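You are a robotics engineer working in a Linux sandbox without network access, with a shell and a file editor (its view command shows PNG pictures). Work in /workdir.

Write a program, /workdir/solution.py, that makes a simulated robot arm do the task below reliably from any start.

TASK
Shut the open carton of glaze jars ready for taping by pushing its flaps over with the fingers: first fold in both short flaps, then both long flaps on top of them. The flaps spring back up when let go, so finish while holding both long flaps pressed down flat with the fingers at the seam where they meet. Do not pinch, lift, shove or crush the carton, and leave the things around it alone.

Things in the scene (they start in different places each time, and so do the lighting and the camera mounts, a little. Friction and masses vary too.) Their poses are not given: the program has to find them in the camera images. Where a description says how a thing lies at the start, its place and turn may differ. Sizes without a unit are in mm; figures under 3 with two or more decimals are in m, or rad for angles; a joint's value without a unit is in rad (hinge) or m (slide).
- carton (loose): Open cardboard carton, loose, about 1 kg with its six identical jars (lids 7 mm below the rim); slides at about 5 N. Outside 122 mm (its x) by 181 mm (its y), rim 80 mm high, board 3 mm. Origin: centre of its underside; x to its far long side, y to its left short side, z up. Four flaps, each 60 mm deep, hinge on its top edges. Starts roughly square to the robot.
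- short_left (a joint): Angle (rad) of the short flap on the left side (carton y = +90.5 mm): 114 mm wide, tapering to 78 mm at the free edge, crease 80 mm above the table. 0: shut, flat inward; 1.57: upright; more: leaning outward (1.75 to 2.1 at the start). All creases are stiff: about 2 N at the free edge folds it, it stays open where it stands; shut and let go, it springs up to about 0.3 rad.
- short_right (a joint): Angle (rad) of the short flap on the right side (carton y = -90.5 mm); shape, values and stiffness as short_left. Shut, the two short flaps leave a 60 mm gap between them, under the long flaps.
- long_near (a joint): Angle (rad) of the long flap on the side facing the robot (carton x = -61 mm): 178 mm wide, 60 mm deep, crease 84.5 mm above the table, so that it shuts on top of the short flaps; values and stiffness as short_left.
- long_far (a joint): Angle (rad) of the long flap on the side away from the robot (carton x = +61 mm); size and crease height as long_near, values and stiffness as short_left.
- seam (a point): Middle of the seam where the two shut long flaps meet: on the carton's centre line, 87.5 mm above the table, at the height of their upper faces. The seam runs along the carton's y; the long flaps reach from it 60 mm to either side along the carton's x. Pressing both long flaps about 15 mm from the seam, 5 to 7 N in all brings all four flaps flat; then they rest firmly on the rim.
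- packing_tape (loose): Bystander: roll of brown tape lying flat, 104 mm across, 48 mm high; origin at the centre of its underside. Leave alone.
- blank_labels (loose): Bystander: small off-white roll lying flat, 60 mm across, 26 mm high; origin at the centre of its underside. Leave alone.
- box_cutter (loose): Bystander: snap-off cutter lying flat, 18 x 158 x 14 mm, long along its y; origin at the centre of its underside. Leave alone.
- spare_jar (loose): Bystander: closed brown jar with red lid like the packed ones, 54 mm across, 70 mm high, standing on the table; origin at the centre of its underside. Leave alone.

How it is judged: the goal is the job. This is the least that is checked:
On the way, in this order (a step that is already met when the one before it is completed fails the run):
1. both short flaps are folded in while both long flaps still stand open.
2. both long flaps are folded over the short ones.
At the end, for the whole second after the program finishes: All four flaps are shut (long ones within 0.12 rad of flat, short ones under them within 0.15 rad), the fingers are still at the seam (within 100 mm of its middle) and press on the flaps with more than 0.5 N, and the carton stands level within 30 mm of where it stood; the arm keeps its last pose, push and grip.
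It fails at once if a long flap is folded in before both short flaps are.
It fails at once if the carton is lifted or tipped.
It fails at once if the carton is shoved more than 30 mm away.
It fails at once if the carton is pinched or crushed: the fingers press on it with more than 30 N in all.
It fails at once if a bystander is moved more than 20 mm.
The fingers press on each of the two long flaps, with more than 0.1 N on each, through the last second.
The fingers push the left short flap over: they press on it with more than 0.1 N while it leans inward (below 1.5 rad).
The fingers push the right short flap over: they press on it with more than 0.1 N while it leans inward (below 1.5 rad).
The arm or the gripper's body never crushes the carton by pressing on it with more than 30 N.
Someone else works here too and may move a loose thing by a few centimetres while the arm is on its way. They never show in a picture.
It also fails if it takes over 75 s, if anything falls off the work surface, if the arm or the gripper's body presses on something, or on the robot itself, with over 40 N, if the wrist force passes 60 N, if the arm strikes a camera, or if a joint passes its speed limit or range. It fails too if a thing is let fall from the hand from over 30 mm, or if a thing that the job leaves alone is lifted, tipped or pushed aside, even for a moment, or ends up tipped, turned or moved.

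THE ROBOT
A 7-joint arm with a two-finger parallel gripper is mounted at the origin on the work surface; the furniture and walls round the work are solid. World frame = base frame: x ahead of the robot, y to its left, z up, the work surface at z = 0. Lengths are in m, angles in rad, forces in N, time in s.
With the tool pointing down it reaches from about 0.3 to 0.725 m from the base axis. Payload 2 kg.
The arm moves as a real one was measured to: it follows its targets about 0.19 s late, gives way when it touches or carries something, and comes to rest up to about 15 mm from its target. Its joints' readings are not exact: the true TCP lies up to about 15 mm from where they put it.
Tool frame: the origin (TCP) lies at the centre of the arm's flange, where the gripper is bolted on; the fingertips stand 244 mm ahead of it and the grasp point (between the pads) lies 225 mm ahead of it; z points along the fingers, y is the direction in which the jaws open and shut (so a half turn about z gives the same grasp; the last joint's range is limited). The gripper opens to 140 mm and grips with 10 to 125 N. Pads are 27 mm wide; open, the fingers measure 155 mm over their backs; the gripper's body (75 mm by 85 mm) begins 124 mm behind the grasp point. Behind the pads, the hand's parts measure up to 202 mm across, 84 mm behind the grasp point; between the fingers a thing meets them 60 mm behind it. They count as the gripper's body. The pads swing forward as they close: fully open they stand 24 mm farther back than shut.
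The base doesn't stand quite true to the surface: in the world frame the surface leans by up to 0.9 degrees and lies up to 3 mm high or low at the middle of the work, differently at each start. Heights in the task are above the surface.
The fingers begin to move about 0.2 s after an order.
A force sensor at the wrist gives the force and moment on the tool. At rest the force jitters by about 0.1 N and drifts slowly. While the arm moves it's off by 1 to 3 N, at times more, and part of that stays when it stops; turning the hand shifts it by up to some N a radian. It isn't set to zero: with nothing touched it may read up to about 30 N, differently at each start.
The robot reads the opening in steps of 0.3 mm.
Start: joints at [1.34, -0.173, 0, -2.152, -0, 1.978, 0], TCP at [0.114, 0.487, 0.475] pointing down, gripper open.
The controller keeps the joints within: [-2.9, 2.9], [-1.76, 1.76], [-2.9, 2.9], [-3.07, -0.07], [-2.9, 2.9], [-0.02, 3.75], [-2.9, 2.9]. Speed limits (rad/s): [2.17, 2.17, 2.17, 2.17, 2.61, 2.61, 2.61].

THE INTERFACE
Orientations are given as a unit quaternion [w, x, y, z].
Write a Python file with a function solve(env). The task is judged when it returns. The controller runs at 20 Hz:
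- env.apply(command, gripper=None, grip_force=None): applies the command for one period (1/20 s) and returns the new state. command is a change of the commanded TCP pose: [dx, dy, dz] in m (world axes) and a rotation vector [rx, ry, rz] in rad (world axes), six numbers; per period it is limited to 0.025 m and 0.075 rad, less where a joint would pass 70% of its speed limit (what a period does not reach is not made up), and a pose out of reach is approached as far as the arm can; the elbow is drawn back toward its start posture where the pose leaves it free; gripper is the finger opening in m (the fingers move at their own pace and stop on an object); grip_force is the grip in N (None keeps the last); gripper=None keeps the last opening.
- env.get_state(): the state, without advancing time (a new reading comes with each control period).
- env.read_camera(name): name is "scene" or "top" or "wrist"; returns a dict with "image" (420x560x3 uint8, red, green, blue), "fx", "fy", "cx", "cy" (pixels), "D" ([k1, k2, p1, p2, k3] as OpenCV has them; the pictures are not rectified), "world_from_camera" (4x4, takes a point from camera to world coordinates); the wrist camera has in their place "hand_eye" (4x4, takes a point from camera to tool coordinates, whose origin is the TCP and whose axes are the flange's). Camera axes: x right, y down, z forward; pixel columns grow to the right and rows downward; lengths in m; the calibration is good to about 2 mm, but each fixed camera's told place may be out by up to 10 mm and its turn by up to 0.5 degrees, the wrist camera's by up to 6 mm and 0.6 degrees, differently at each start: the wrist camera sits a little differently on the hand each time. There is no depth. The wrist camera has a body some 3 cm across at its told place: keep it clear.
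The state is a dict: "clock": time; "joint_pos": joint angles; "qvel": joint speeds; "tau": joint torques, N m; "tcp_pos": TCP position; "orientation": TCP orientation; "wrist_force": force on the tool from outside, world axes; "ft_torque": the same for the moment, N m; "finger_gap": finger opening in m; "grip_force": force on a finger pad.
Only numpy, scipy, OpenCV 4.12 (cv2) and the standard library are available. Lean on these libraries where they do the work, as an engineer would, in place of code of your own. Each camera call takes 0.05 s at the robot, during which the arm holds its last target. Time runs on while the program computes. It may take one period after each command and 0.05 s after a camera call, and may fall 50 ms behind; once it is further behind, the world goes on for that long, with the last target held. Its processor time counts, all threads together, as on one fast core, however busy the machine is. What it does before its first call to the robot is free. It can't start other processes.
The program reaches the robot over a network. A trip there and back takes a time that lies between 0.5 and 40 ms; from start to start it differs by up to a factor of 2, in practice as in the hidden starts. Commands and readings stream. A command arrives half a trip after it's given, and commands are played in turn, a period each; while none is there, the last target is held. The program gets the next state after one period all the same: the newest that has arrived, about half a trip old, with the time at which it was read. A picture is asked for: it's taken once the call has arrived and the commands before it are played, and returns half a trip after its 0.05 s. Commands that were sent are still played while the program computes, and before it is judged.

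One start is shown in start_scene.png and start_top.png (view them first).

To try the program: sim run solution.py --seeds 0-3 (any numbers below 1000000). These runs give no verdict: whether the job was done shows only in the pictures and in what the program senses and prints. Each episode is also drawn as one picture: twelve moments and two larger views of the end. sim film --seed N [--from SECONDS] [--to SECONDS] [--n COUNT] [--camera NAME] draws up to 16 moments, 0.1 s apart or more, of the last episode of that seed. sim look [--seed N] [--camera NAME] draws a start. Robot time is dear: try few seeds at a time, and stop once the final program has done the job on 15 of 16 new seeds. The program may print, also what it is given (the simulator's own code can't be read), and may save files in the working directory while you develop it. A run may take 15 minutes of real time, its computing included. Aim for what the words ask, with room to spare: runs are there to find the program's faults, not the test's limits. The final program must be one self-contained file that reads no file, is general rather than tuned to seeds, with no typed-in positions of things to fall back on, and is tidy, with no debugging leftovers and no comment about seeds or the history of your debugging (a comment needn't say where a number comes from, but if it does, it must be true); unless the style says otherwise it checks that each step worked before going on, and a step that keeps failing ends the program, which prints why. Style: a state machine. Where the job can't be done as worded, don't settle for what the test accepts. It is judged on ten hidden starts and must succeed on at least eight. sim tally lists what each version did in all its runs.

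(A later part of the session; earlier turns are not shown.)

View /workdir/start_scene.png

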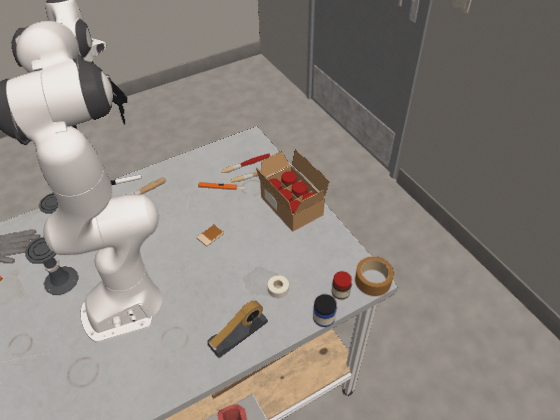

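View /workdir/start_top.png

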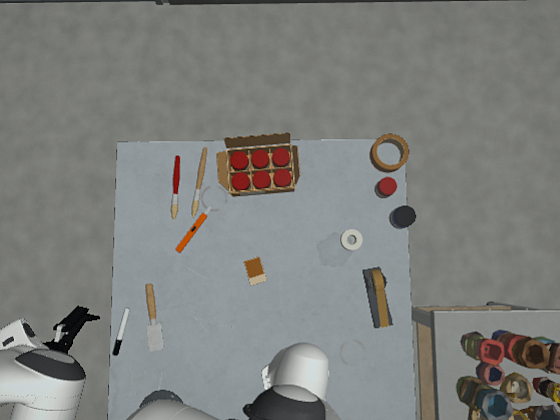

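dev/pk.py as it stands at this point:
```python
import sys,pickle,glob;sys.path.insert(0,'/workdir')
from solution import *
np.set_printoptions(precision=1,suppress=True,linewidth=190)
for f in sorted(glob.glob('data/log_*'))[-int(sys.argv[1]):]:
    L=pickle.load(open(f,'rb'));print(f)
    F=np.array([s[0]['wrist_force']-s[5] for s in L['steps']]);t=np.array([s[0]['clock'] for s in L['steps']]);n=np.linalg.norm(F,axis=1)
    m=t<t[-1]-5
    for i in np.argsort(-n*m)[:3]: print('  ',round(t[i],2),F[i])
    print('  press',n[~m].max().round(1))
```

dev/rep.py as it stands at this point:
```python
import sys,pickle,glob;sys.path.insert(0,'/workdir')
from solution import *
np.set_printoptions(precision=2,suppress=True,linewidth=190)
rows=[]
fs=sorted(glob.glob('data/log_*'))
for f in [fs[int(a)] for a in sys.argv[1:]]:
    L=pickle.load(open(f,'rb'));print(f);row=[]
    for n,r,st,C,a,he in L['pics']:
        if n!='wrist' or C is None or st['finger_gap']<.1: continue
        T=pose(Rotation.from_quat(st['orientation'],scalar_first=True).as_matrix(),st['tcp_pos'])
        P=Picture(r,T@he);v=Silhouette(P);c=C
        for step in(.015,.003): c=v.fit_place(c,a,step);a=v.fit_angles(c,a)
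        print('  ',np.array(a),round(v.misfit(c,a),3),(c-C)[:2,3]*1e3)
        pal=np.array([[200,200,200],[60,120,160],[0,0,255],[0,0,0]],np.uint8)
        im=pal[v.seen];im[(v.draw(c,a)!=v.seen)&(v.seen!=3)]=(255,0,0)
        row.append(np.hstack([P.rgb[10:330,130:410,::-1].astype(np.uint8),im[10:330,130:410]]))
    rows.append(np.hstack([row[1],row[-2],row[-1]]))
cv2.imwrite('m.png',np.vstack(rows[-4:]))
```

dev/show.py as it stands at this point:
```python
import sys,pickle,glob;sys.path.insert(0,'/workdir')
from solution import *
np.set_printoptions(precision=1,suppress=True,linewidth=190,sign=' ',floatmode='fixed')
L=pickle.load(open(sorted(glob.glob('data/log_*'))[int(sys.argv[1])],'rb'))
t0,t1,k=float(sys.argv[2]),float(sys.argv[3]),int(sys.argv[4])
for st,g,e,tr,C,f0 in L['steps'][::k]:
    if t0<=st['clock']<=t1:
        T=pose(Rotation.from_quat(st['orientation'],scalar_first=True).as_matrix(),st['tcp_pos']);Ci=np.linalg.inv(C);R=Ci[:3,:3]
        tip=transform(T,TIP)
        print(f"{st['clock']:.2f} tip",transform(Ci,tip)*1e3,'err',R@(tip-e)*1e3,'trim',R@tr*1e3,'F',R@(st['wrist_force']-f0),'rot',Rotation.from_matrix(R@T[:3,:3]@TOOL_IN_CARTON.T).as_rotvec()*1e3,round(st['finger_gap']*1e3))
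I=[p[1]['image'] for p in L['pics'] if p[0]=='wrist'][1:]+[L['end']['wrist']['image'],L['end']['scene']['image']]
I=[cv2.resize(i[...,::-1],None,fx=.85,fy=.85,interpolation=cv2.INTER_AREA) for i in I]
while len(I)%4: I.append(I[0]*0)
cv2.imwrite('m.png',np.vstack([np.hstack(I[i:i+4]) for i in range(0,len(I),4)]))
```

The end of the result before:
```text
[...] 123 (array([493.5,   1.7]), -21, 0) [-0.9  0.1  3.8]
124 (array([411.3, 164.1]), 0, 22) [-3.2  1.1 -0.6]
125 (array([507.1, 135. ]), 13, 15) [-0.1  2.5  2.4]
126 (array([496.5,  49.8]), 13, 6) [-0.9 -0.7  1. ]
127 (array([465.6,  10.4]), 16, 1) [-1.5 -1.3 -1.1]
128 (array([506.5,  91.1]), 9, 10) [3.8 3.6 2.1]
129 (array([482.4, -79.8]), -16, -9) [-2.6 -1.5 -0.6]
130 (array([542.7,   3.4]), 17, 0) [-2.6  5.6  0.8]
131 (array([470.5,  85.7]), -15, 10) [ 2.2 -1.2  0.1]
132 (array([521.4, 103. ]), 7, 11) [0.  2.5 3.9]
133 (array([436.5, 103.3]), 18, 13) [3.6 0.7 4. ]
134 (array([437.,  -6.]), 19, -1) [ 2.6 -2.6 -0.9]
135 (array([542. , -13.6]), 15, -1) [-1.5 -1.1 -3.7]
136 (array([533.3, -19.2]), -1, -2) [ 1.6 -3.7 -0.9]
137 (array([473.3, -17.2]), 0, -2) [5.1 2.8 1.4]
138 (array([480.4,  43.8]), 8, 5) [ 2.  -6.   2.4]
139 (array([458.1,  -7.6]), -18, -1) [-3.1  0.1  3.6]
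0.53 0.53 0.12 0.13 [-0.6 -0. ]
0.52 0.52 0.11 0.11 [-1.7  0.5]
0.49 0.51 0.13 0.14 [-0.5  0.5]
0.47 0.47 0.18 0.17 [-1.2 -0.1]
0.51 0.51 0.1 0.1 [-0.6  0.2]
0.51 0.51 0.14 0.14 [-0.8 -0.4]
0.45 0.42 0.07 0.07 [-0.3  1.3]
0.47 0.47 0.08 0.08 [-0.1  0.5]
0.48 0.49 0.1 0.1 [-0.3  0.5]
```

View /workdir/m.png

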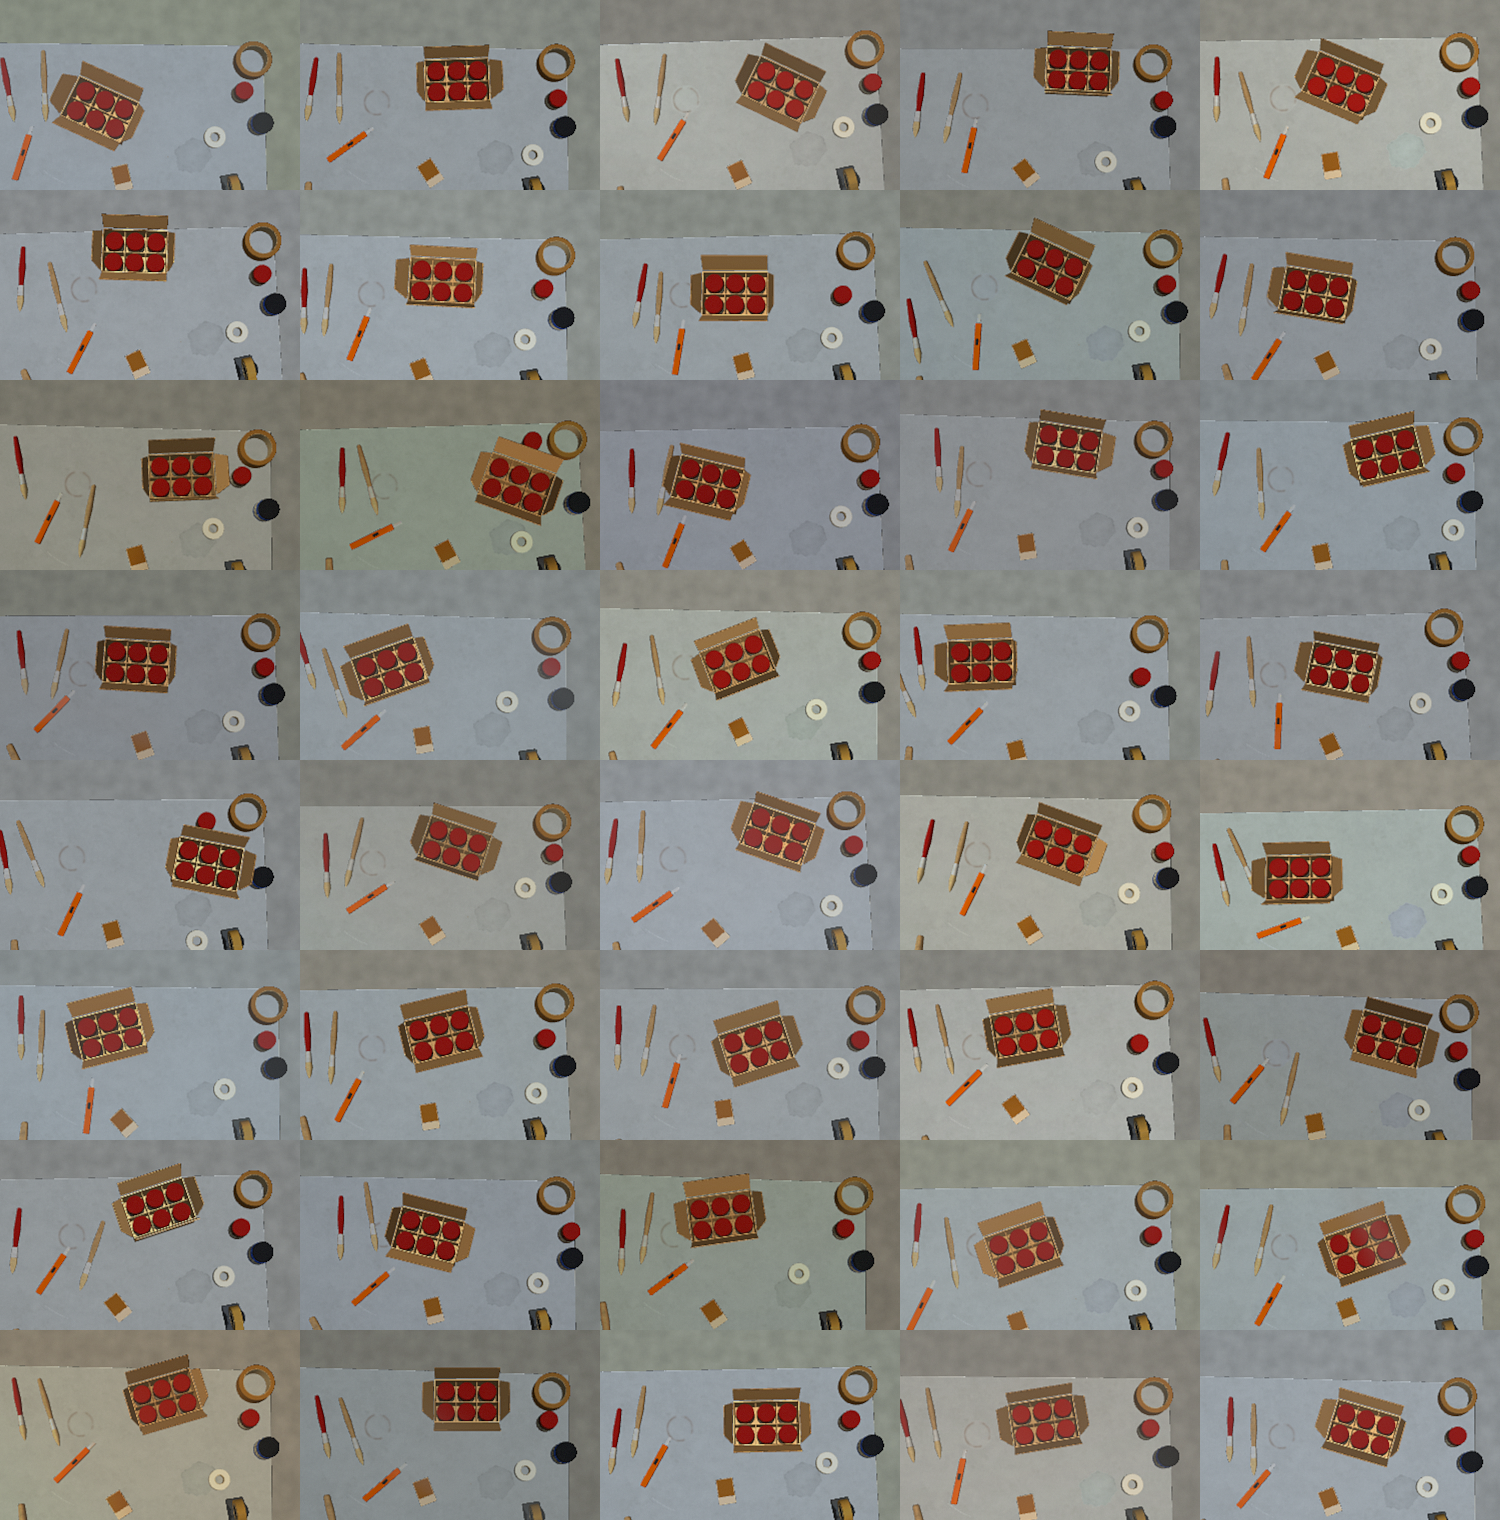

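```bash
cd /workdir; cat solution.py dev/tail.py > dev/logged.py; for s in 111 120 135 105; do sim run dev/logged.py --seeds $s; done; python3 dev/pk.py 4; python3 dev/rep.py -4 -3 -2 -1 >/dev/null
```

View /workdir/m.png

```text
seed 111: ran (41.77 s, 0.54 s of it while the program computed)
  peaks (forces smoothed over 0.04 s; joint_speed as a share of its limit): {'wrist_N': 10.84, 'joint_speed': 0.28}
  printed:
      4.2 s  carton at [ 0.482 -0.151  0.006]
      4.3 s  flaps at [2.04 1.77 2.04 2.1 ], carton shift 0 mm, misfit 0.04
      9.7 s  pushed short_left, last force 2.5 N
     11.6 s  flaps at [0.3  1.77 2.04 2.1 ], carton shift 0 mm, misfit 0.04
     16.8 s  pushed short_right, last force 3.8 N
     18.8 s  flaps at [0.3  0.3  2.04 2.1 ], carton shift 0 mm, misfit 0.04
     24.0 s  pushed long_near, last force 6.0 N
     26.1 s  flaps at [0.3  0.3  0.36 2.07], carton shift 1 mm, misfit 0.04
     32.9 s  pushed long_far, last force 3.8 N
     35.0 s  flaps at [0.3  0.3  0.33 0.3 ], carton shift 1 mm, misfit 0.03
     40.3 s  pressing with 10.8 N, fingertips 4.4 mm beside and -0.6 mm above the seam
     40.3 s  done: the carton is held shut
    he corr [-1.5  1.7  2.2]
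seed 111 drawn, picture: /workdir/pics/film_12_111.png
1 run
seed 120: ran (41.59 s, 0.64 s of it while the program computed)
  peaks (forces smoothed over 0.04 s; joint_speed as a share of its limit): {'wrist_N': 11.18, 'joint_speed': 0.3}
  printed:
      4.2 s  carton at [ 0.467 -0.166  0.   ]
      4.3 s  flaps at [1.95 1.95 1.95 1.9 ], carton shift 0 mm, misfit 0.06
      9.4 s  pushed short_left, last force 3.4 N
     11.4 s  flaps at [0.3  1.95 1.95 1.87], carton shift 0 mm, misfit 0.06
     16.9 s  pushed short_right, last force 3.6 N
     18.9 s  flaps at [0.3  0.3  1.95 1.87], carton shift 0 mm, misfit 0.06
     24.4 s  pushed long_near, last force 6.8 N
     26.5 s  flaps at [0.3  0.3  0.36 1.87], carton shift 1 mm, misfit 0.04
     32.8 s  pushed long_far, last force 4.4 N
     35.0 s  flaps at [0.3  0.33 0.36 0.3 ], carton shift 0 mm, misfit 0.03
     40.2 s  pressing with 11.0 N, fingertips 4.6 mm beside and -0.1 mm above the seam
     40.2 s  done: the carton is held shut
    he corr [ 0.9 -1.8  0.1]
seed 120 drawn, picture: /workdir/pics/film_13_120.png
1 run
seed 135: ran (44.65 s, 0.78 s of it while the program computed)
  peaks (forces smoothed over 0.04 s; joint_speed as a share of its limit): {'wrist_N': 10.7, 'joint_speed': 0.34}
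  printed:
      3.9 s  carton at [ 0.567 -0.023  0.002]
      3.9 s  flaps at [1.83 1.8  2.07 1.92], carton shift 0 mm, misfit 0.04
      8.8 s  pushed short_left, last force 2.8 N
     10.7 s  flaps at [0.3  1.8  2.07 1.92], carton shift 1 mm, misfit 0.04
     16.1 s  pushed short_right, last force 2.8 N
     18.4 s  flaps at [0.3  0.3  2.07 1.92], carton shift 1 mm, misfit 0.05
     23.7 s  pushed long_near, last force 5.7 N
     25.5 s  flaps at [0.3  0.3  0.36 1.92], carton shift 1 mm, misfit 0.04
     27.8 s  the hand doesn't get above the flap: going back to inspect
     29.4 s  flaps at [0.3  0.3  0.36 1.92], carton shift 1 mm, misfit 0.04
     35.9 s  pushed long_far, last force 3.8 N
     38.0 s  flaps at [0.3  0.3  0.36 0.36], carton shift 1 mm, misfit 0.03
     43.2 s  pressing with 10.7 N, fingertips 4.2 mm beside and -0.6 mm above the seam
     43.2 s  done: the carton is held shut
    he corr [-1.5 -1.1 -3.7]
seed 135 drawn, picture: /workdir/pics/film_14_135.png
1 run
seed 105: ran (49.07 s, 0.83 s of it while the program computed)
  peaks (forces smoothed over 0.04 s; joint_speed as a share of its limit): {'wrist_N': 11.29, 'joint_speed': 0.33}
  printed:
      3.9 s  the carton is off the middle of the view: going back to survey
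      5.1 s  carton at [0.591 0.068 0.004]
      5.2 s  flaps at [1.9  1.83 2.07 1.95], carton shift 0 mm, misfit 0.06
     10.5 s  pushed short_left, last force 3.0 N
     12.4 s  flaps at [0.3  1.83 2.07 1.95], carton shift 1 mm, misfit 0.06
     17.5 s  pushed short_right, last force 3.2 N
     19.9 s  flaps at [0.33 0.39 2.07 1.95], carton shift 1 mm, misfit 0.06
     25.1 s  pushed long_near, last force 5.8 N
     27.1 s  flaps at [0.3  0.3  0.33 1.92], carton shift 1 mm, misfit 0.04
     29.4 s  the hand doesn't get above the flap: going back to inspect
     31.1 s  flaps at [0.3  0.3  0.36 1.92], carton shift 0 mm, misfit 0.05
     37.7 s  pushed long_far, last force 4.6 N
     39.8 s  flaps at [0.3  0.3  0.36 0.36], carton shift 1 mm, misfit 0.03
     47.6 s  pressing with 11.2 N, fingertips 4.3 mm beside and 0.2 mm above the seam
     47.6 s  done: the carton is held shut
    he corr [0.8 5.4 2.9]
seed 105 drawn, picture: /workdir/pics/film_15_105.png
1 run
data/log_17992163867.pkl
   23.47 [-3.7  2.   6. ]
   23.82 [-4.1  3.3  4.5]
   23.77 [-4.6  3.3  4. ]
  press 11.0
data/log_17992165223.pkl
   23.9 [-4.5 -1.6  5.5]
   24.0 [-4.9 -2.4  4.9]
   24.15 [-4.5 -2.7  4.9]
  press 11.7
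data/log_17992166422.pkl
   23.21 [-3.1 -3.8  4.5]
   23.11 [-3.2 -2.6  5.1]
   23.61 [-2.2 -4.5  3.7]
  press 11.2
data/log_17992167451.pkl
   25.21 [-5.7  1.3  3. ]
   24.76 [-5.   1.2  3.8]
   24.61 [-4.9  0.6  4.1]
  press 11.5
```

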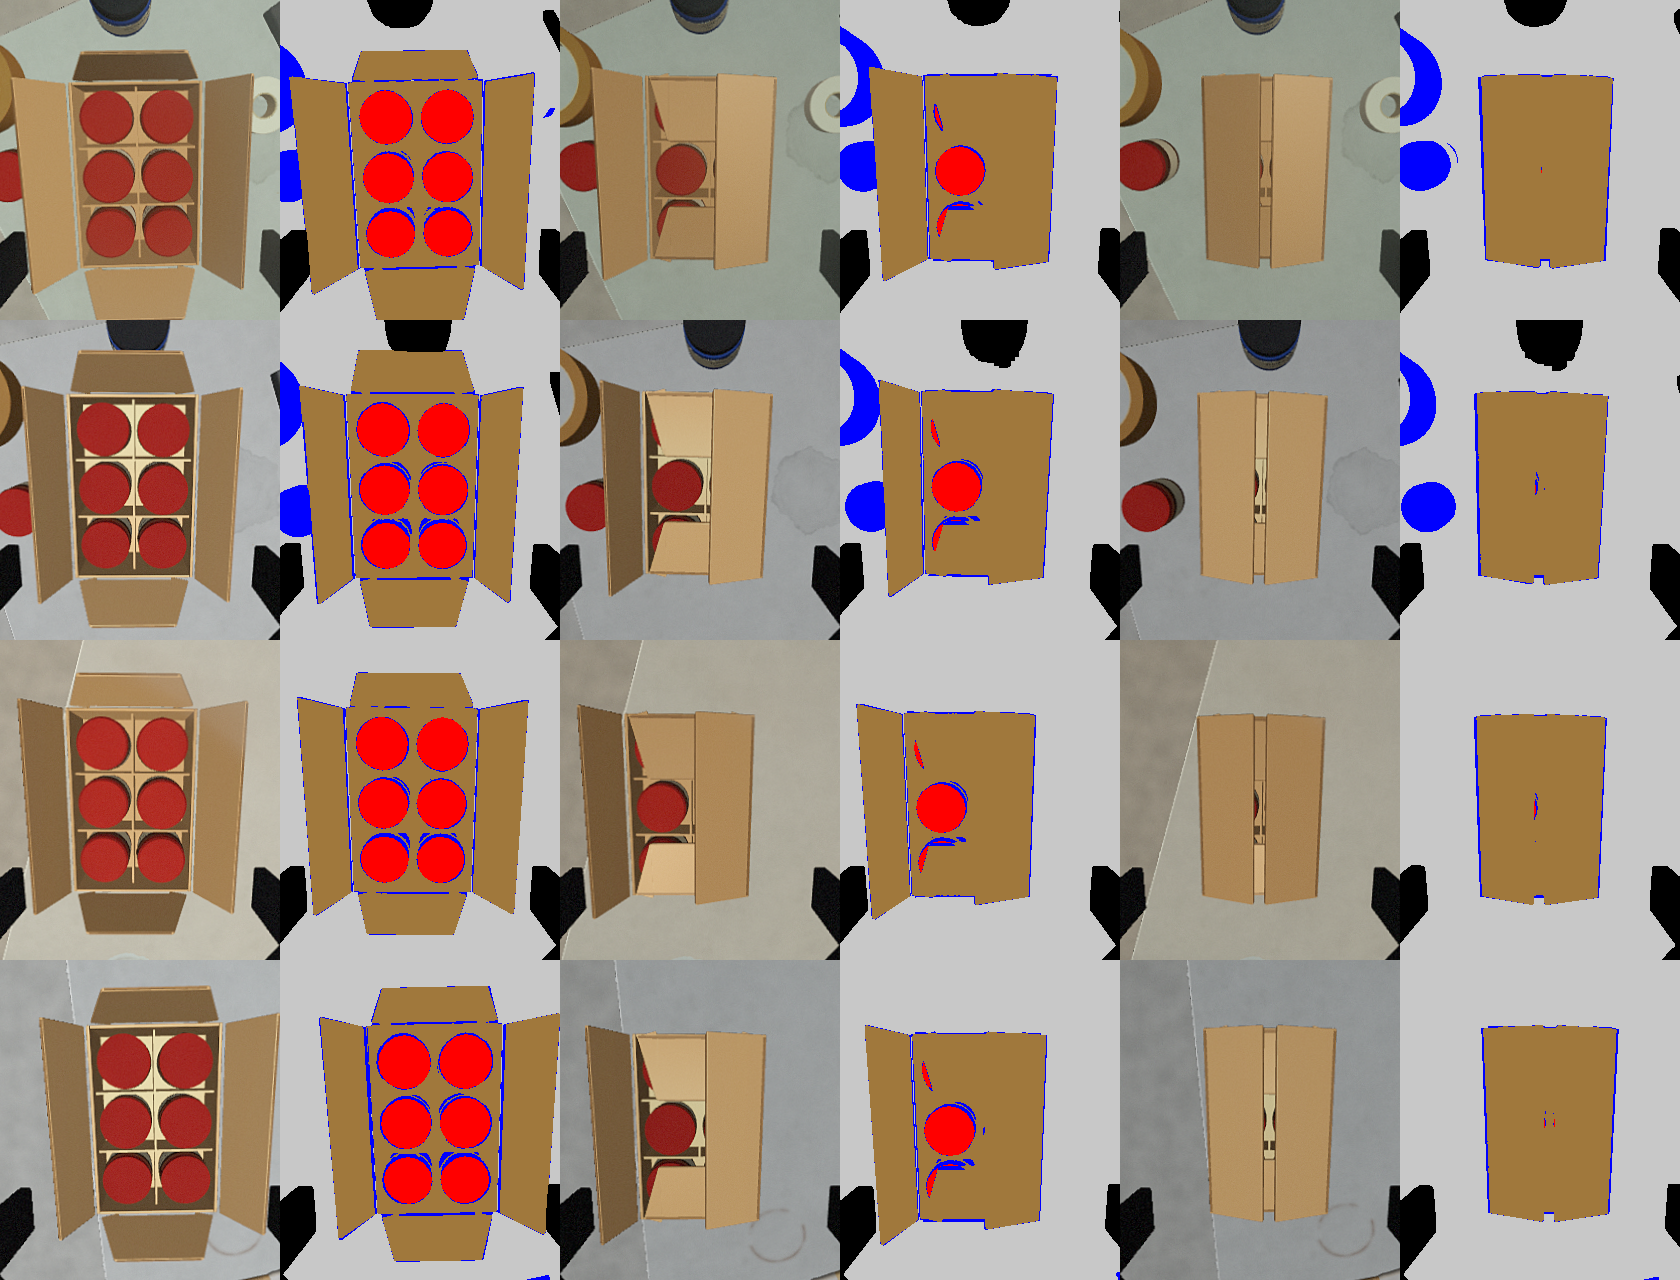

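```bash
cd /workdir; python3 dev/show.py -1 27 38.5 3; python3 dev/show.py -1 39.5 48 5
```

```text
27.01 tip [   2.3   29.0  199.5] err [ 2.3  1.0 -0.4] trim [ 0.6 -0.4  1.9] F [-0.4  0.2  0.3] rot [ 16.7 -15.4  11.8] 140
27.35 tip [   1.3   28.5  200.0] err [ 2.5  1.0 -0.0] trim [-3.5 -2.0  1.9] F [-0.6  0.3  0.5] rot [ 16.8 -15.7  12.6] 140
27.50 tip [   1.2   28.3  199.9] err [ 2.1  0.9 -0.0] trim [-4.2 -2.4  1.8] F [-0.8  0.6  0.0] rot [ 16.7 -15.3  12.2] 132
27.65 tip [   6.3   26.0  198.8] err [-0.3  0.5  1.1] trim [-1.6 -3.2  0.9] F [-1.8 -0.1  1.3] rot [ 16.3 -16.6   6.7] 95
27.80 tip [  23.8   20.9  195.1] err [ 0.1 -0.5  2.3] trim [ 2.2 -3.8 -1.3] F [-1.2  0.7  1.7] rot [ 15.8 -21.6  -5.1] 57
27.95 tip [  49.5   12.9  187.4] err [ 2.8 -2.8  1.1] trim [ 4.4 -3.4 -3.0] F [-0.1  0.6  0.5] rot [ 13.4 -23.3 -10.1] 20
28.10 tip [  76.1    5.1  177.1] err [ 5.0 -4.6 -2.3] trim [ 5.0 -1.9 -2.7] F [-0.7 -0.3  0.2] rot [  9.8 -21.0 -11.8] 0
28.25 tip [  97.6    0.6  168.2] err [ 5.1 -3.8 -5.0] trim [ 4.8 -0.6 -0.8] F [ 0.9 -1.6  0.7] rot [  7.3 -17.3 -12.2] 0
28.40 tip [ 110.6    0.0  164.0] err [ 4.3 -1.0 -5.2] trim [ 3.8 -0.6  1.5] F [ 0.3  0.1  0.5] rot [  6.1 -15.2 -12.0] 0
28.55 tip [ 114.9    0.7  165.0] err [ 4.8  0.6 -3.1] trim [ 1.5 -1.3  3.0] F [ 0.5  0.7 -0.0] rot [  5.8 -15.0 -11.9] 0
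28.70 tip [ 115.7    0.8  167.6] err [ 5.2  0.8 -0.4] trim [-0.6 -1.7  2.5] F [-0.3 -0.0  0.9] rot [  6.0 -16.3 -11.8] 0
28.85 tip [ 115.8    0.9  167.7] err [ 5.2  0.9 -0.3] trim [-2.7 -2.0  2.4] F [-0.6  0.1  0.6] rot [  6.1 -16.5 -11.8] 0
29.00 tip [ 115.8    0.9  167.7] err [ 5.2  0.9 -0.3] trim [-4.6 -2.3  2.5] F [-0.4 -0.1  0.4] rot [  6.1 -16.5 -11.8] 0
29.15 tip [ 115.8    0.8  167.7] err [ 5.2  0.8 -0.3] trim [-6.6 -2.7  2.6] F [-0.4 -0.0  0.3] rot [  6.1 -16.5 -11.8] 0
29.30 tip [ 115.5    0.8  167.5] err [ 4.8  0.8 -0.5] trim [-8.4 -3.0  2.7] F [-0.0  0.3  0.4] rot [  6.0 -15.8 -11.8] 0
29.45 tip [ 113.9    0.5  167.2] err [ 3.3  0.5 -0.8] trim [-9.6 -3.2  3.1] F [ 0.0 -0.0  0.5] rot [  5.7 -13.8 -11.8] 0
29.60 tip [ 111.7    0.2  167.6] err [ 1.0  0.2 -0.4] trim [-9.8 -3.2  3.4] F [ 0.2  0.9  1.0] rot [  5.4 -11.7 -11.9] 0
29.75 tip [ 104.5    0.3  169.1] err [-1.9 -0.8 -0.1] trim [-10.1  -2.4   3.7] F [ 0.8  0.1 -0.2] rot [  5.5  -5.9 -10.3] 33
29.90 tip [  88.4    4.3  173.9] err [-4.0 -0.3  0.6] trim [-11.3  -1.2   4.4] F [-0.4  0.9  0.3] rot [ 6.4  4.6 -1.1] 70
30.05 tip [  64.7   12.4  182.6] err [-6.5  2.4  3.1] trim [-11.9  -1.4   4.2] F [ 0.1  0.8 -1.7] rot [  7.3  14.6   8.1] 108
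30.20 tip [  38.9   21.1  192.2] err [-8.1  5.0  5.8] trim [-11.7  -3.1   2.3] F [-0.2 -0.6  1.7] rot [  8.5  18.0  11.3] 140
30.35 tip [  15.4   25.9  198.8] err [-9.0  4.0  5.9] trim [-10.5  -4.5   0.3] F [-1.1  1.0  0.2] rot [  8.8  19.2  12.4] 140
30.50 tip [ -0.9  26.3 201.3] err [-8.6  0.3  3.5] trim [-9.8 -4.6 -0.1] F [-1.7  0.4  1.2] rot [  8.6  19.2  12.3] 140
30.65 tip [ -7.2  25.1 200.9] err [-8.3 -2.6  1.2] trim [-9.8 -4.6 -0.1] F [-0.3  0.3  0.6] rot [  8.5  18.7  11.9] 140
30.80 tip [ -8.4  24.9 199.4] err [-8.6 -3.1 -0.6] trim [-9.8 -4.6 -0.1] F [-1.0  0.0  0.7] rot [  8.4  19.0  11.8] 140
30.95 tip [ -8.7  24.8 198.7] err [-8.7 -3.2 -1.3] trim [-9.8 -4.6 -0.1] F [-0.1 -0.1  0.4] rot [  8.3  19.3  11.8] 140
31.28 tip [ -8.4  25.0 198.7] err [-8.6 -3.1 -1.3] trim [-5.3 -1.5  2.3] F [-0.0 -0.1  0.5] rot [  8.4  19.1  11.2] 140
31.43 tip [ -7.6  25.2 199.2] err [-8.2 -2.8 -0.7] trim [-2.0 -0.5  2.7] F [-1.1 -0.4  0.2] rot [  8.8  17.0  11.0] 132
31.58 tip [   0.2   25.3  200.6] err [-7.9 -0.9  2.9] trim [ 3.3 -0.8  0.8] F [-0.3  2.2 -0.1] rot [ 10.2   9.9   8.1] 95
31.73 tip [  20.9   21.9  197.8] err [-3.9 -0.0  5.0] trim [ 8.1 -2.1 -2.9] F [-1.4  0.8  1.8] rot [10.9  0.4 -3.7] 57
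31.88 tip [  50.2   14.3  188.0] err [ 2.7 -1.8  1.7] trim [ 9.7 -2.4 -4.9] F [ 0.8 -0.2 -0.5] rot [ 10.0  -7.4 -10.1] 20
32.03 tip [  80.7    6.1  175.1] err [ 9.1 -3.8 -4.2] trim [ 8.1 -1.2 -3.4] F [ 0.7  0.1  1.4] rot [  8.5 -15.7 -12.1] 0
32.18 tip [ 102.1    1.2  165.5] err [ 9.4 -3.3 -7.7] trim [ 5.5 -0.1  0.1] F [ 0.2  1.7  0.4] rot [  6.7 -15.6 -12.5] 0
32.33 tip [ 112.9    0.6  163.1] err [ 6.5 -0.5 -6.1] trim [ 3.8 -0.2  2.7] F [ 1.1 -0.2  0.2] rot [  5.8 -14.3 -12.1] 0
32.48 tip [ 115.7    1.0  166.3] err [ 5.6  0.9 -1.9] trim [ 1.5 -1.0  3.2] F [-0.9  0.2  0.6] rot [  5.8 -15.0 -12.0] 0
32.63 tip [ 116.6    1.1  168.4] err [ 6.0  1.1  0.4] trim [-0.8 -1.5  2.1] F [-0.7  0.1  1.0] rot [  6.1 -16.7 -12.0] 0
32.78 tip [ 116.5    1.1  168.4] err [ 5.9  1.1  0.4] trim [-3.1 -1.9  1.9] F [-0.4  0.1  0.4] rot [  6.1 -16.6 -11.9] 0
32.93 tip [ 116.5    1.1  168.3] err [ 5.9  1.1  0.3] trim [-5.3 -2.3  1.8] F [-0.5  0.2  0.7] rot [  6.1 -16.6 -11.9] 0
33.08 tip [ 115.9    1.0  167.6] err [ 5.3  1.0 -0.4] trim [-7.3 -2.7  1.9] F [-0.1  0.1  0.8] rot [  5.8 -15.1 -11.9] 0
33.23 tip [ 114.3    0.8  166.5] err [ 3.7  0.8 -1.5] trim [-8.6 -3.0  2.6] F [-0.2  0.3  0.4] rot [  5.3 -12.1 -11.9] 0
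33.50 tip [ 112.1    0.4  167.6] err [ 1.5  0.4 -0.4] trim [-8.5 -3.0  2.9] F [-0.3  0.2  0.3] rot [  5.2 -10.9 -12.0] 0
33.65 tip [ 111.2    0.2  167.4] err [ 0.6  0.2 -0.4] trim [-8.7 -3.1  2.6] F [-0.2 -0.3 -0.0] rot [  5.1  -9.7 -12.0] 0
33.80 tip [107.3  -0.3 162.8] err [-3.3 -0.3 -0.9] trim [-7.5 -3.0  1.9] F [-0.1 -0.3  0.5] rot [  3.5  -0.1 -11.9] 0
33.95 tip [103.2  -0.9 154.8] err [-7.4 -0.9 -0.2] trim [-3.7 -2.5  0.5] F [ 0.2  0.1 -0.2] rot [  2.0   8.6 -11.8] 0
34.10 tip [103.2  -0.8 144.8] err [-7.5 -0.8  0.6] trim [-0.3 -2.1 -1.5] F [-0.3 -0.6 -0.4] rot [  1.7  10.0 -11.7] 0
34.25 tip [105.2  -0.4 133.9] err [-5.4 -0.4 -0.6] trim [ 1.6 -2.0 -2.3] F [ 1.0 -0.5 -0.1] rot [  1.3  11.1 -11.5] 0
34.40 tip [106.1  -0.4 126.4] err [-4.5 -0.4 -2.6] trim [ 2.9 -1.9 -1.0] F [ 0.7 -0.4  0.1] rot [  0.8  13.6 -11.7] 0
34.55 tip [106.3  -0.6 125.5] err [-4.3 -0.6 -2.5] trim [ 4.6 -1.6  0.7] F [ 0.4 -0.3  0.0] rot [  0.7  14.1 -11.8] 0
34.70 tip [108.2  -0.4 127.5] err [-2.5 -0.4 -0.4] trim [ 5.4 -1.5  0.7] F [-0.3  0.3  0.1] rot [  1.4   9.8 -11.9] 0
34.92 tip [109.8  -0.1 129.3] err [-0.9 -0.1  1.4] trim [ 5.0 -1.5 -0.7] F [-0.3 -0.7 -0.1] rot [  2.0   6.1 -11.9] 0
35.07 tip [109.7  -0.1 129.0] err [-0.7 -0.1  1.2] trim [ 5.2 -1.5 -1.1] F [-0.3 -0.3 -0.4] rot [  1.9   6.5 -11.9] 0
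35.22 tip [109.7  -0.1 128.9] err [ 1.1 -0.1  1.1] trim [ 4.3 -1.4 -1.5] F [-0.1 -0.3 -0.3] rot [  1.9   6.6 -11.9] 0
35.37 tip [108.3  -0.3 127.3] err [ 3.3 -0.3 -0.5] trim [ 2.1 -1.3 -1.5] F [ 0.4 -0.8 -0.2] rot [  1.5   9.4 -11.9] 0
35.52 tip [105.0  -0.7 123.7] err [ 5.0 -0.7 -4.2] trim [-1.1 -1.0  0.6] F [ 0.1 -1.4 -0.5] rot [  1.3  11.5 -11.7] 0
35.67 tip [ 97.7  -0.6 123.5] err [ 4.1 -0.6 -4.5] trim [-3.9 -0.7  3.1] F [ 0.2 -0.6 -1.4] rot [  2.1  13.8 -10.2] 0
35.82 tip [ 88.4  -0.1 128.5] err [ 1.9 -0.1 -1.3] trim [-5.2 -0.7  4.0] F [-0.5 -0.7 -0.9] rot [ 3.8 14.3 -7.6] 0
35.97 tip [  79.8    0.0  133.2] err [ 1.3  0.0  1.6] trim [-6.6 -0.9  2.8] F [ 0.4 -0.2 -1.4] rot [ 5.6 10.4 -5.6] 0
36.12 tip [  71.1    0.1  134.6] err [ 1.3  0.1  2.2] trim [-8.0 -0.9  1.7] F [ 1.6 -1.4  1.3] rot [ 6.9  6.5 -3.5] 0
36.27 tip [  62.1    0.2  134.0] err [ 1.2  0.2  2.2] trim [-9.8 -1.0  0.4] F [ 1.9  0.3  2.5] rot [ 8.0  3.4 -1.2] 0
36.42 tip [  52.0    0.2  130.8] err [-0.2  0.2  1.3] trim [-10.7  -1.1  -0.6] F [ 0.2  0.3  1.9] rot [ 8.5  3.2  1.3] 0
36.57 tip [  42.0    0.3  126.0] err [-2.3  0.3  0.2] trim [-10.4  -1.2  -1.1] F [ 0.3 -0.0  1.3] rot [ 8.7  5.0  3.9] 0
36.72 tip [  33.9    0.4  120.5] err [-3.7  0.4 -0.7] trim [-9.3 -1.3 -1.4] F [ 0.0  0.4  3.1] rot [ 8.8  6.6  6.2] 0
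36.87 tip [  28.2    0.5  114.7] err [-4.1  0.5 -1.3] trim [-8.1 -1.6 -1.4] F [ 0.5  0.2  2.2] rot [ 8.8  8.3  7.8] 0
37.02 tip [  24.5    0.6  109.5] err [-3.9  0.6 -1.4] trim [-6.8 -1.8 -1.4] F [-0.0  1.3  2.2] rot [  8.6  10.2   8.8] 0
37.17 tip [  22.3    0.6  105.5] err [-3.5  0.6 -1.0] trim [-5.7 -2.0 -1.4] F [ 0.0  1.7  2.8] rot [  8.5  11.6   9.5] 0
37.32 tip [  21.7    0.7  104.3] err [-2.6  0.7  0.9] trim [-4.8 -2.3 -1.9] F [-0.6  0.8  3.5] rot [  8.6  11.5   9.7] 0
37.47 tip [  21.7    0.7  104.3] err [-1.9  0.7  2.4] trim [-4.3 -2.6 -3.3] F [-0.7  0.6  4.0] rot [  8.6  11.4   9.7] 0
37.62 tip [  21.8    0.7  104.3] err [-1.8  0.7  2.7] trim [-3.7 -2.8 -4.4] F [-0.8  0.6  4.3] rot [  8.6  11.3   9.7] 0
37.77 tip [  21.8    0.7  104.2] err [-1.8  0.7  2.7] trim [-3.0 -3.1 -5.4] F [-0.9  0.7  4.6] rot [  8.6  11.3   9.7] 0
37.92 tip [  21.8    0.7  104.4] err [-1.7  0.7  2.5] trim [-2.4 -3.3 -6.2] F [-0.6  0.4  2.2] rot [  8.7  11.0   9.7] 0
38.07 tip [  22.7    0.8  106.8] err [-0.6  0.7 -2.7] trim [-2.1 -3.6 -3.1] F [-0.4 -0.2 -0.6] rot [ 9.4  7.2  9.6] 0
38.22 tip [  25.3    1.1  119.2] err [ 2.4  0.8 -6.3] trim [-3.6 -3.9  3.8] F [-0.5 -0.2 -1.7] rot [11.2 -3.5  9.4] 0
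38.37 tip [  25.0    0.6  144.0] err [ 2.6  0.2 -0.5] trim [-5.0 -3.9  7.0] F [-0.9 -0.1 -1.5] rot [11.7 -6.6  9.2] 0
39.52 tip [ -1.1  30.4 204.8] err [-1.1  2.4  4.8] trim [-10.8  -2.8   5.6] F [-0.1  0.2 -0.2] rot [ 16.0 -10.5  12.9] 140
39.77 tip [ -2.2  30.1 203.6] err [-2.2  2.1  3.6] trim [-10.8  -2.8   5.6] F [ 0.0 -0.5  0.2] rot [15.5 -8.0 12.9] 140
40.25 tip [ -2.9  28.8 201.7] err [-3.6  0.9  2.0] trim [-6.6 -4.1  0.1] F [-0.1 -0.2  0.2] rot [14.4 -4.3 13.2] 132
40.50 tip [ -6.9  21.8 189.0] err [-7.5 -2.0 -0.4] trim [-1.0 -3.4 -1.9] F [ 0.4 -0.4  0.7] rot [ 9.9  9.5  3.3] 70
40.75 tip [ -2.4  13.3 162.4] err [-2.8 -1.6 -4.7] trim [ 0.9 -3.7 -2.7] F [-0.4 -1.1  0.6] rot [  8.6  10.3 -10.1] 30
41.00 tip [ -1.0   3.7 137.7] err [-1.1 -2.0 -6.0] trim [ 1.0 -3.5 -0.5] F [-1.3 -1.0 -0.1] rot [  6.6  14.1 -13.6] 30
41.25 tip [ -1.5   0.0 130.3] err [-1.5 -0.5 -0.4] trim [ 1.7 -3.1 -0.3] F [-0.6 -0.1 -0.0] rot [  6.0  15.9 -13.8] 30
41.50 tip [ -1.1   0.1 130.4] err [-1.1  0.1  0.9] trim [ 2.1 -3.3 -1.3] F [ 0.1  0.1  0.2] rot [  6.2  14.8 -13.8] 30
41.75 tip [ -0.7   0.2 130.3] err [-0.7  0.2  1.3] trim [ 2.5 -3.4 -2.2] F [ 0.4 -0.2  0.2] rot [  6.4  13.7 -13.7] 30
42.00 tip [ -0.2   0.3 127.3] err [-0.2  0.3  0.4] trim [ 2.6 -3.6 -3.1] F [ 0.3  0.2 -0.1] rot [  6.6  13.0 -13.7] 30
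42.25 tip [ -0.2   0.3 122.3] err [-0.2  0.3 -1.1] trim [ 2.7 -3.8 -2.8] F [ 0.0 -0.1 -0.3] rot [  6.4  13.4 -13.6] 30
42.50 tip [   0.0    0.0  117.6] err [ 0.0  0.0 -0.9] trim [ 2.7 -3.8 -2.8] F [ 0.0 -0.2  0.5] rot [  6.4  13.3 -13.7] 30
42.75 tip [  0.0  -0.0 112.0] err [ 0.0 -0.0 -1.0] trim [ 2.6 -3.8 -3.0] F [ 0.8 -0.2 -0.2] rot [  6.5  13.1 -13.8] 30
43.00 tip [   0.4    0.0  106.5] err [ 0.4  0.0 -0.5] trim [ 2.6 -3.8 -2.9] F [-0.2 -0.3  3.1] rot [  6.6  12.3 -14.0] 30
43.25 tip [   0.7    0.1  105.7] err [ 0.7  0.1  4.6] trim [ 2.0 -3.8 -6.6] F [-1.3 -0.5  6.2] rot [  7.0  10.4 -14.0] 30
43.50 tip [   1.9    0.2  101.9] err [ 1.9  0.2  6.5] trim [  1.0  -3.9 -12.2] F [-0.0 -0.3  7.3] rot [  8.5   2.9 -14.3] 30
43.75 tip [  3.9   0.4  93.1] err [ 3.9  0.4  2.6] trim [ -1.6  -4.2 -14.7] F [-0.2 -1.3  6.8] rot [ 10.0  -4.7 -14.7] 30
44.00 tip [  4.3   0.5  87.7] err [ 4.3  0.5  1.1] trim [ -4.4  -4.5 -15.0] F [ 0.2 -0.7 10.6] rot [ 10.8  -9.0 -14.7] 30
44.25 tip [  4.3   0.5  87.7] err [ 4.3  0.5  3.5] trim [ -5.5  -4.7 -15.8] F [ 0.4 -0.4 10.0] rot [ 10.8  -9.1 -14.8] 30
44.50 tip [  4.3   0.5  87.7] err [ 0.3  0.0  0.6] trim [ -5.5  -4.7 -15.8] F [ 0.4 -0.3 10.1] rot [ 10.8  -9.1 -14.7] 30
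44.75 tip [  4.3   0.5  87.7] err [ 0.0  0.0  1.1] trim [ -5.5  -4.7 -15.8] F [ 0.4 -0.3  9.9] rot [ 10.8  -9.1 -14.8] 30
45.00 tip [  4.3   0.5  87.7] err [ 0.0  0.0  1.8] trim [ -5.5  -4.7 -15.8] F [ 0.3 -0.4 10.2] rot [ 10.8  -9.1 -14.7] 30
45.25 tip [  4.3   0.5  87.7] err [ 0.0  0.0  2.5] trim [ -5.5  -4.7 -15.8] F [ 0.3 -0.3 10.0] rot [ 10.8  -9.1 -14.7] 30
45.50 tip [  4.3   0.5  87.7] err [ 0.0  0.0  3.3] trim [ -5.5  -4.7 -15.8] F [ 0.4 -0.1  9.9] rot [ 10.8  -9.2 -14.7] 30
45.75 tip [  4.3   0.5  87.7] err [ 0.0  0.0  4.0] trim [ -5.5  -4.7 -15.8] F [ 0.3 -0.5 10.2] rot [ 10.8  -9.2 -14.7] 30
46.00 tip [  4.3   0.5  87.7] err [ 0.0  0.0  4.8] trim [ -5.5  -4.7 -15.8] F [ 0.1 -0.4 10.2] rot [ 10.8  -9.2 -14.8] 30
46.25 tip [  4.3   0.5  87.7] err [ 0.0  0.0  5.5] trim [ -5.5  -4.7 -15.8] F [ 0.1 -0.4 10.1] rot [ 10.8  -9.2 -14.8] 30
46.50 tip [  4.3   0.5  87.7] err [ 0.0  0.0  6.2] trim [ -5.5  -4.7 -15.8] F [ 0.0 -0.5 10.1] rot [ 10.9  -9.2 -14.8] 30
46.75 tip [  4.3   0.5  87.7] err [ 0.0  0.0  6.9] trim [ -5.5  -4.7 -15.8] F [ 0.1 -0.7 10.6] rot [ 10.9  -9.2 -14.8] 30
47.00 tip [  4.3   0.5  87.7] err [ 0.0 -0.0  7.5] trim [ -5.5  -4.7 -15.8] F [-0.2 -0.6 11.2] rot [ 10.9  -9.2 -14.8] 30
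47.25 tip [  4.3   0.5  87.7] err [ 0.0 -0.0  8.0] trim [ -5.5  -4.7 -15.8] F [-0.1 -0.5 11.2] rot [ 10.9  -9.3 -14.8] 30
47.50 tip [  4.3   0.5  87.7] err [ 0.0 -0.0  8.2] trim [ -5.5  -4.7 -15.8] F [-0.0 -0.5 11.3] rot [ 10.9  -9.2 -14.8] 30
```

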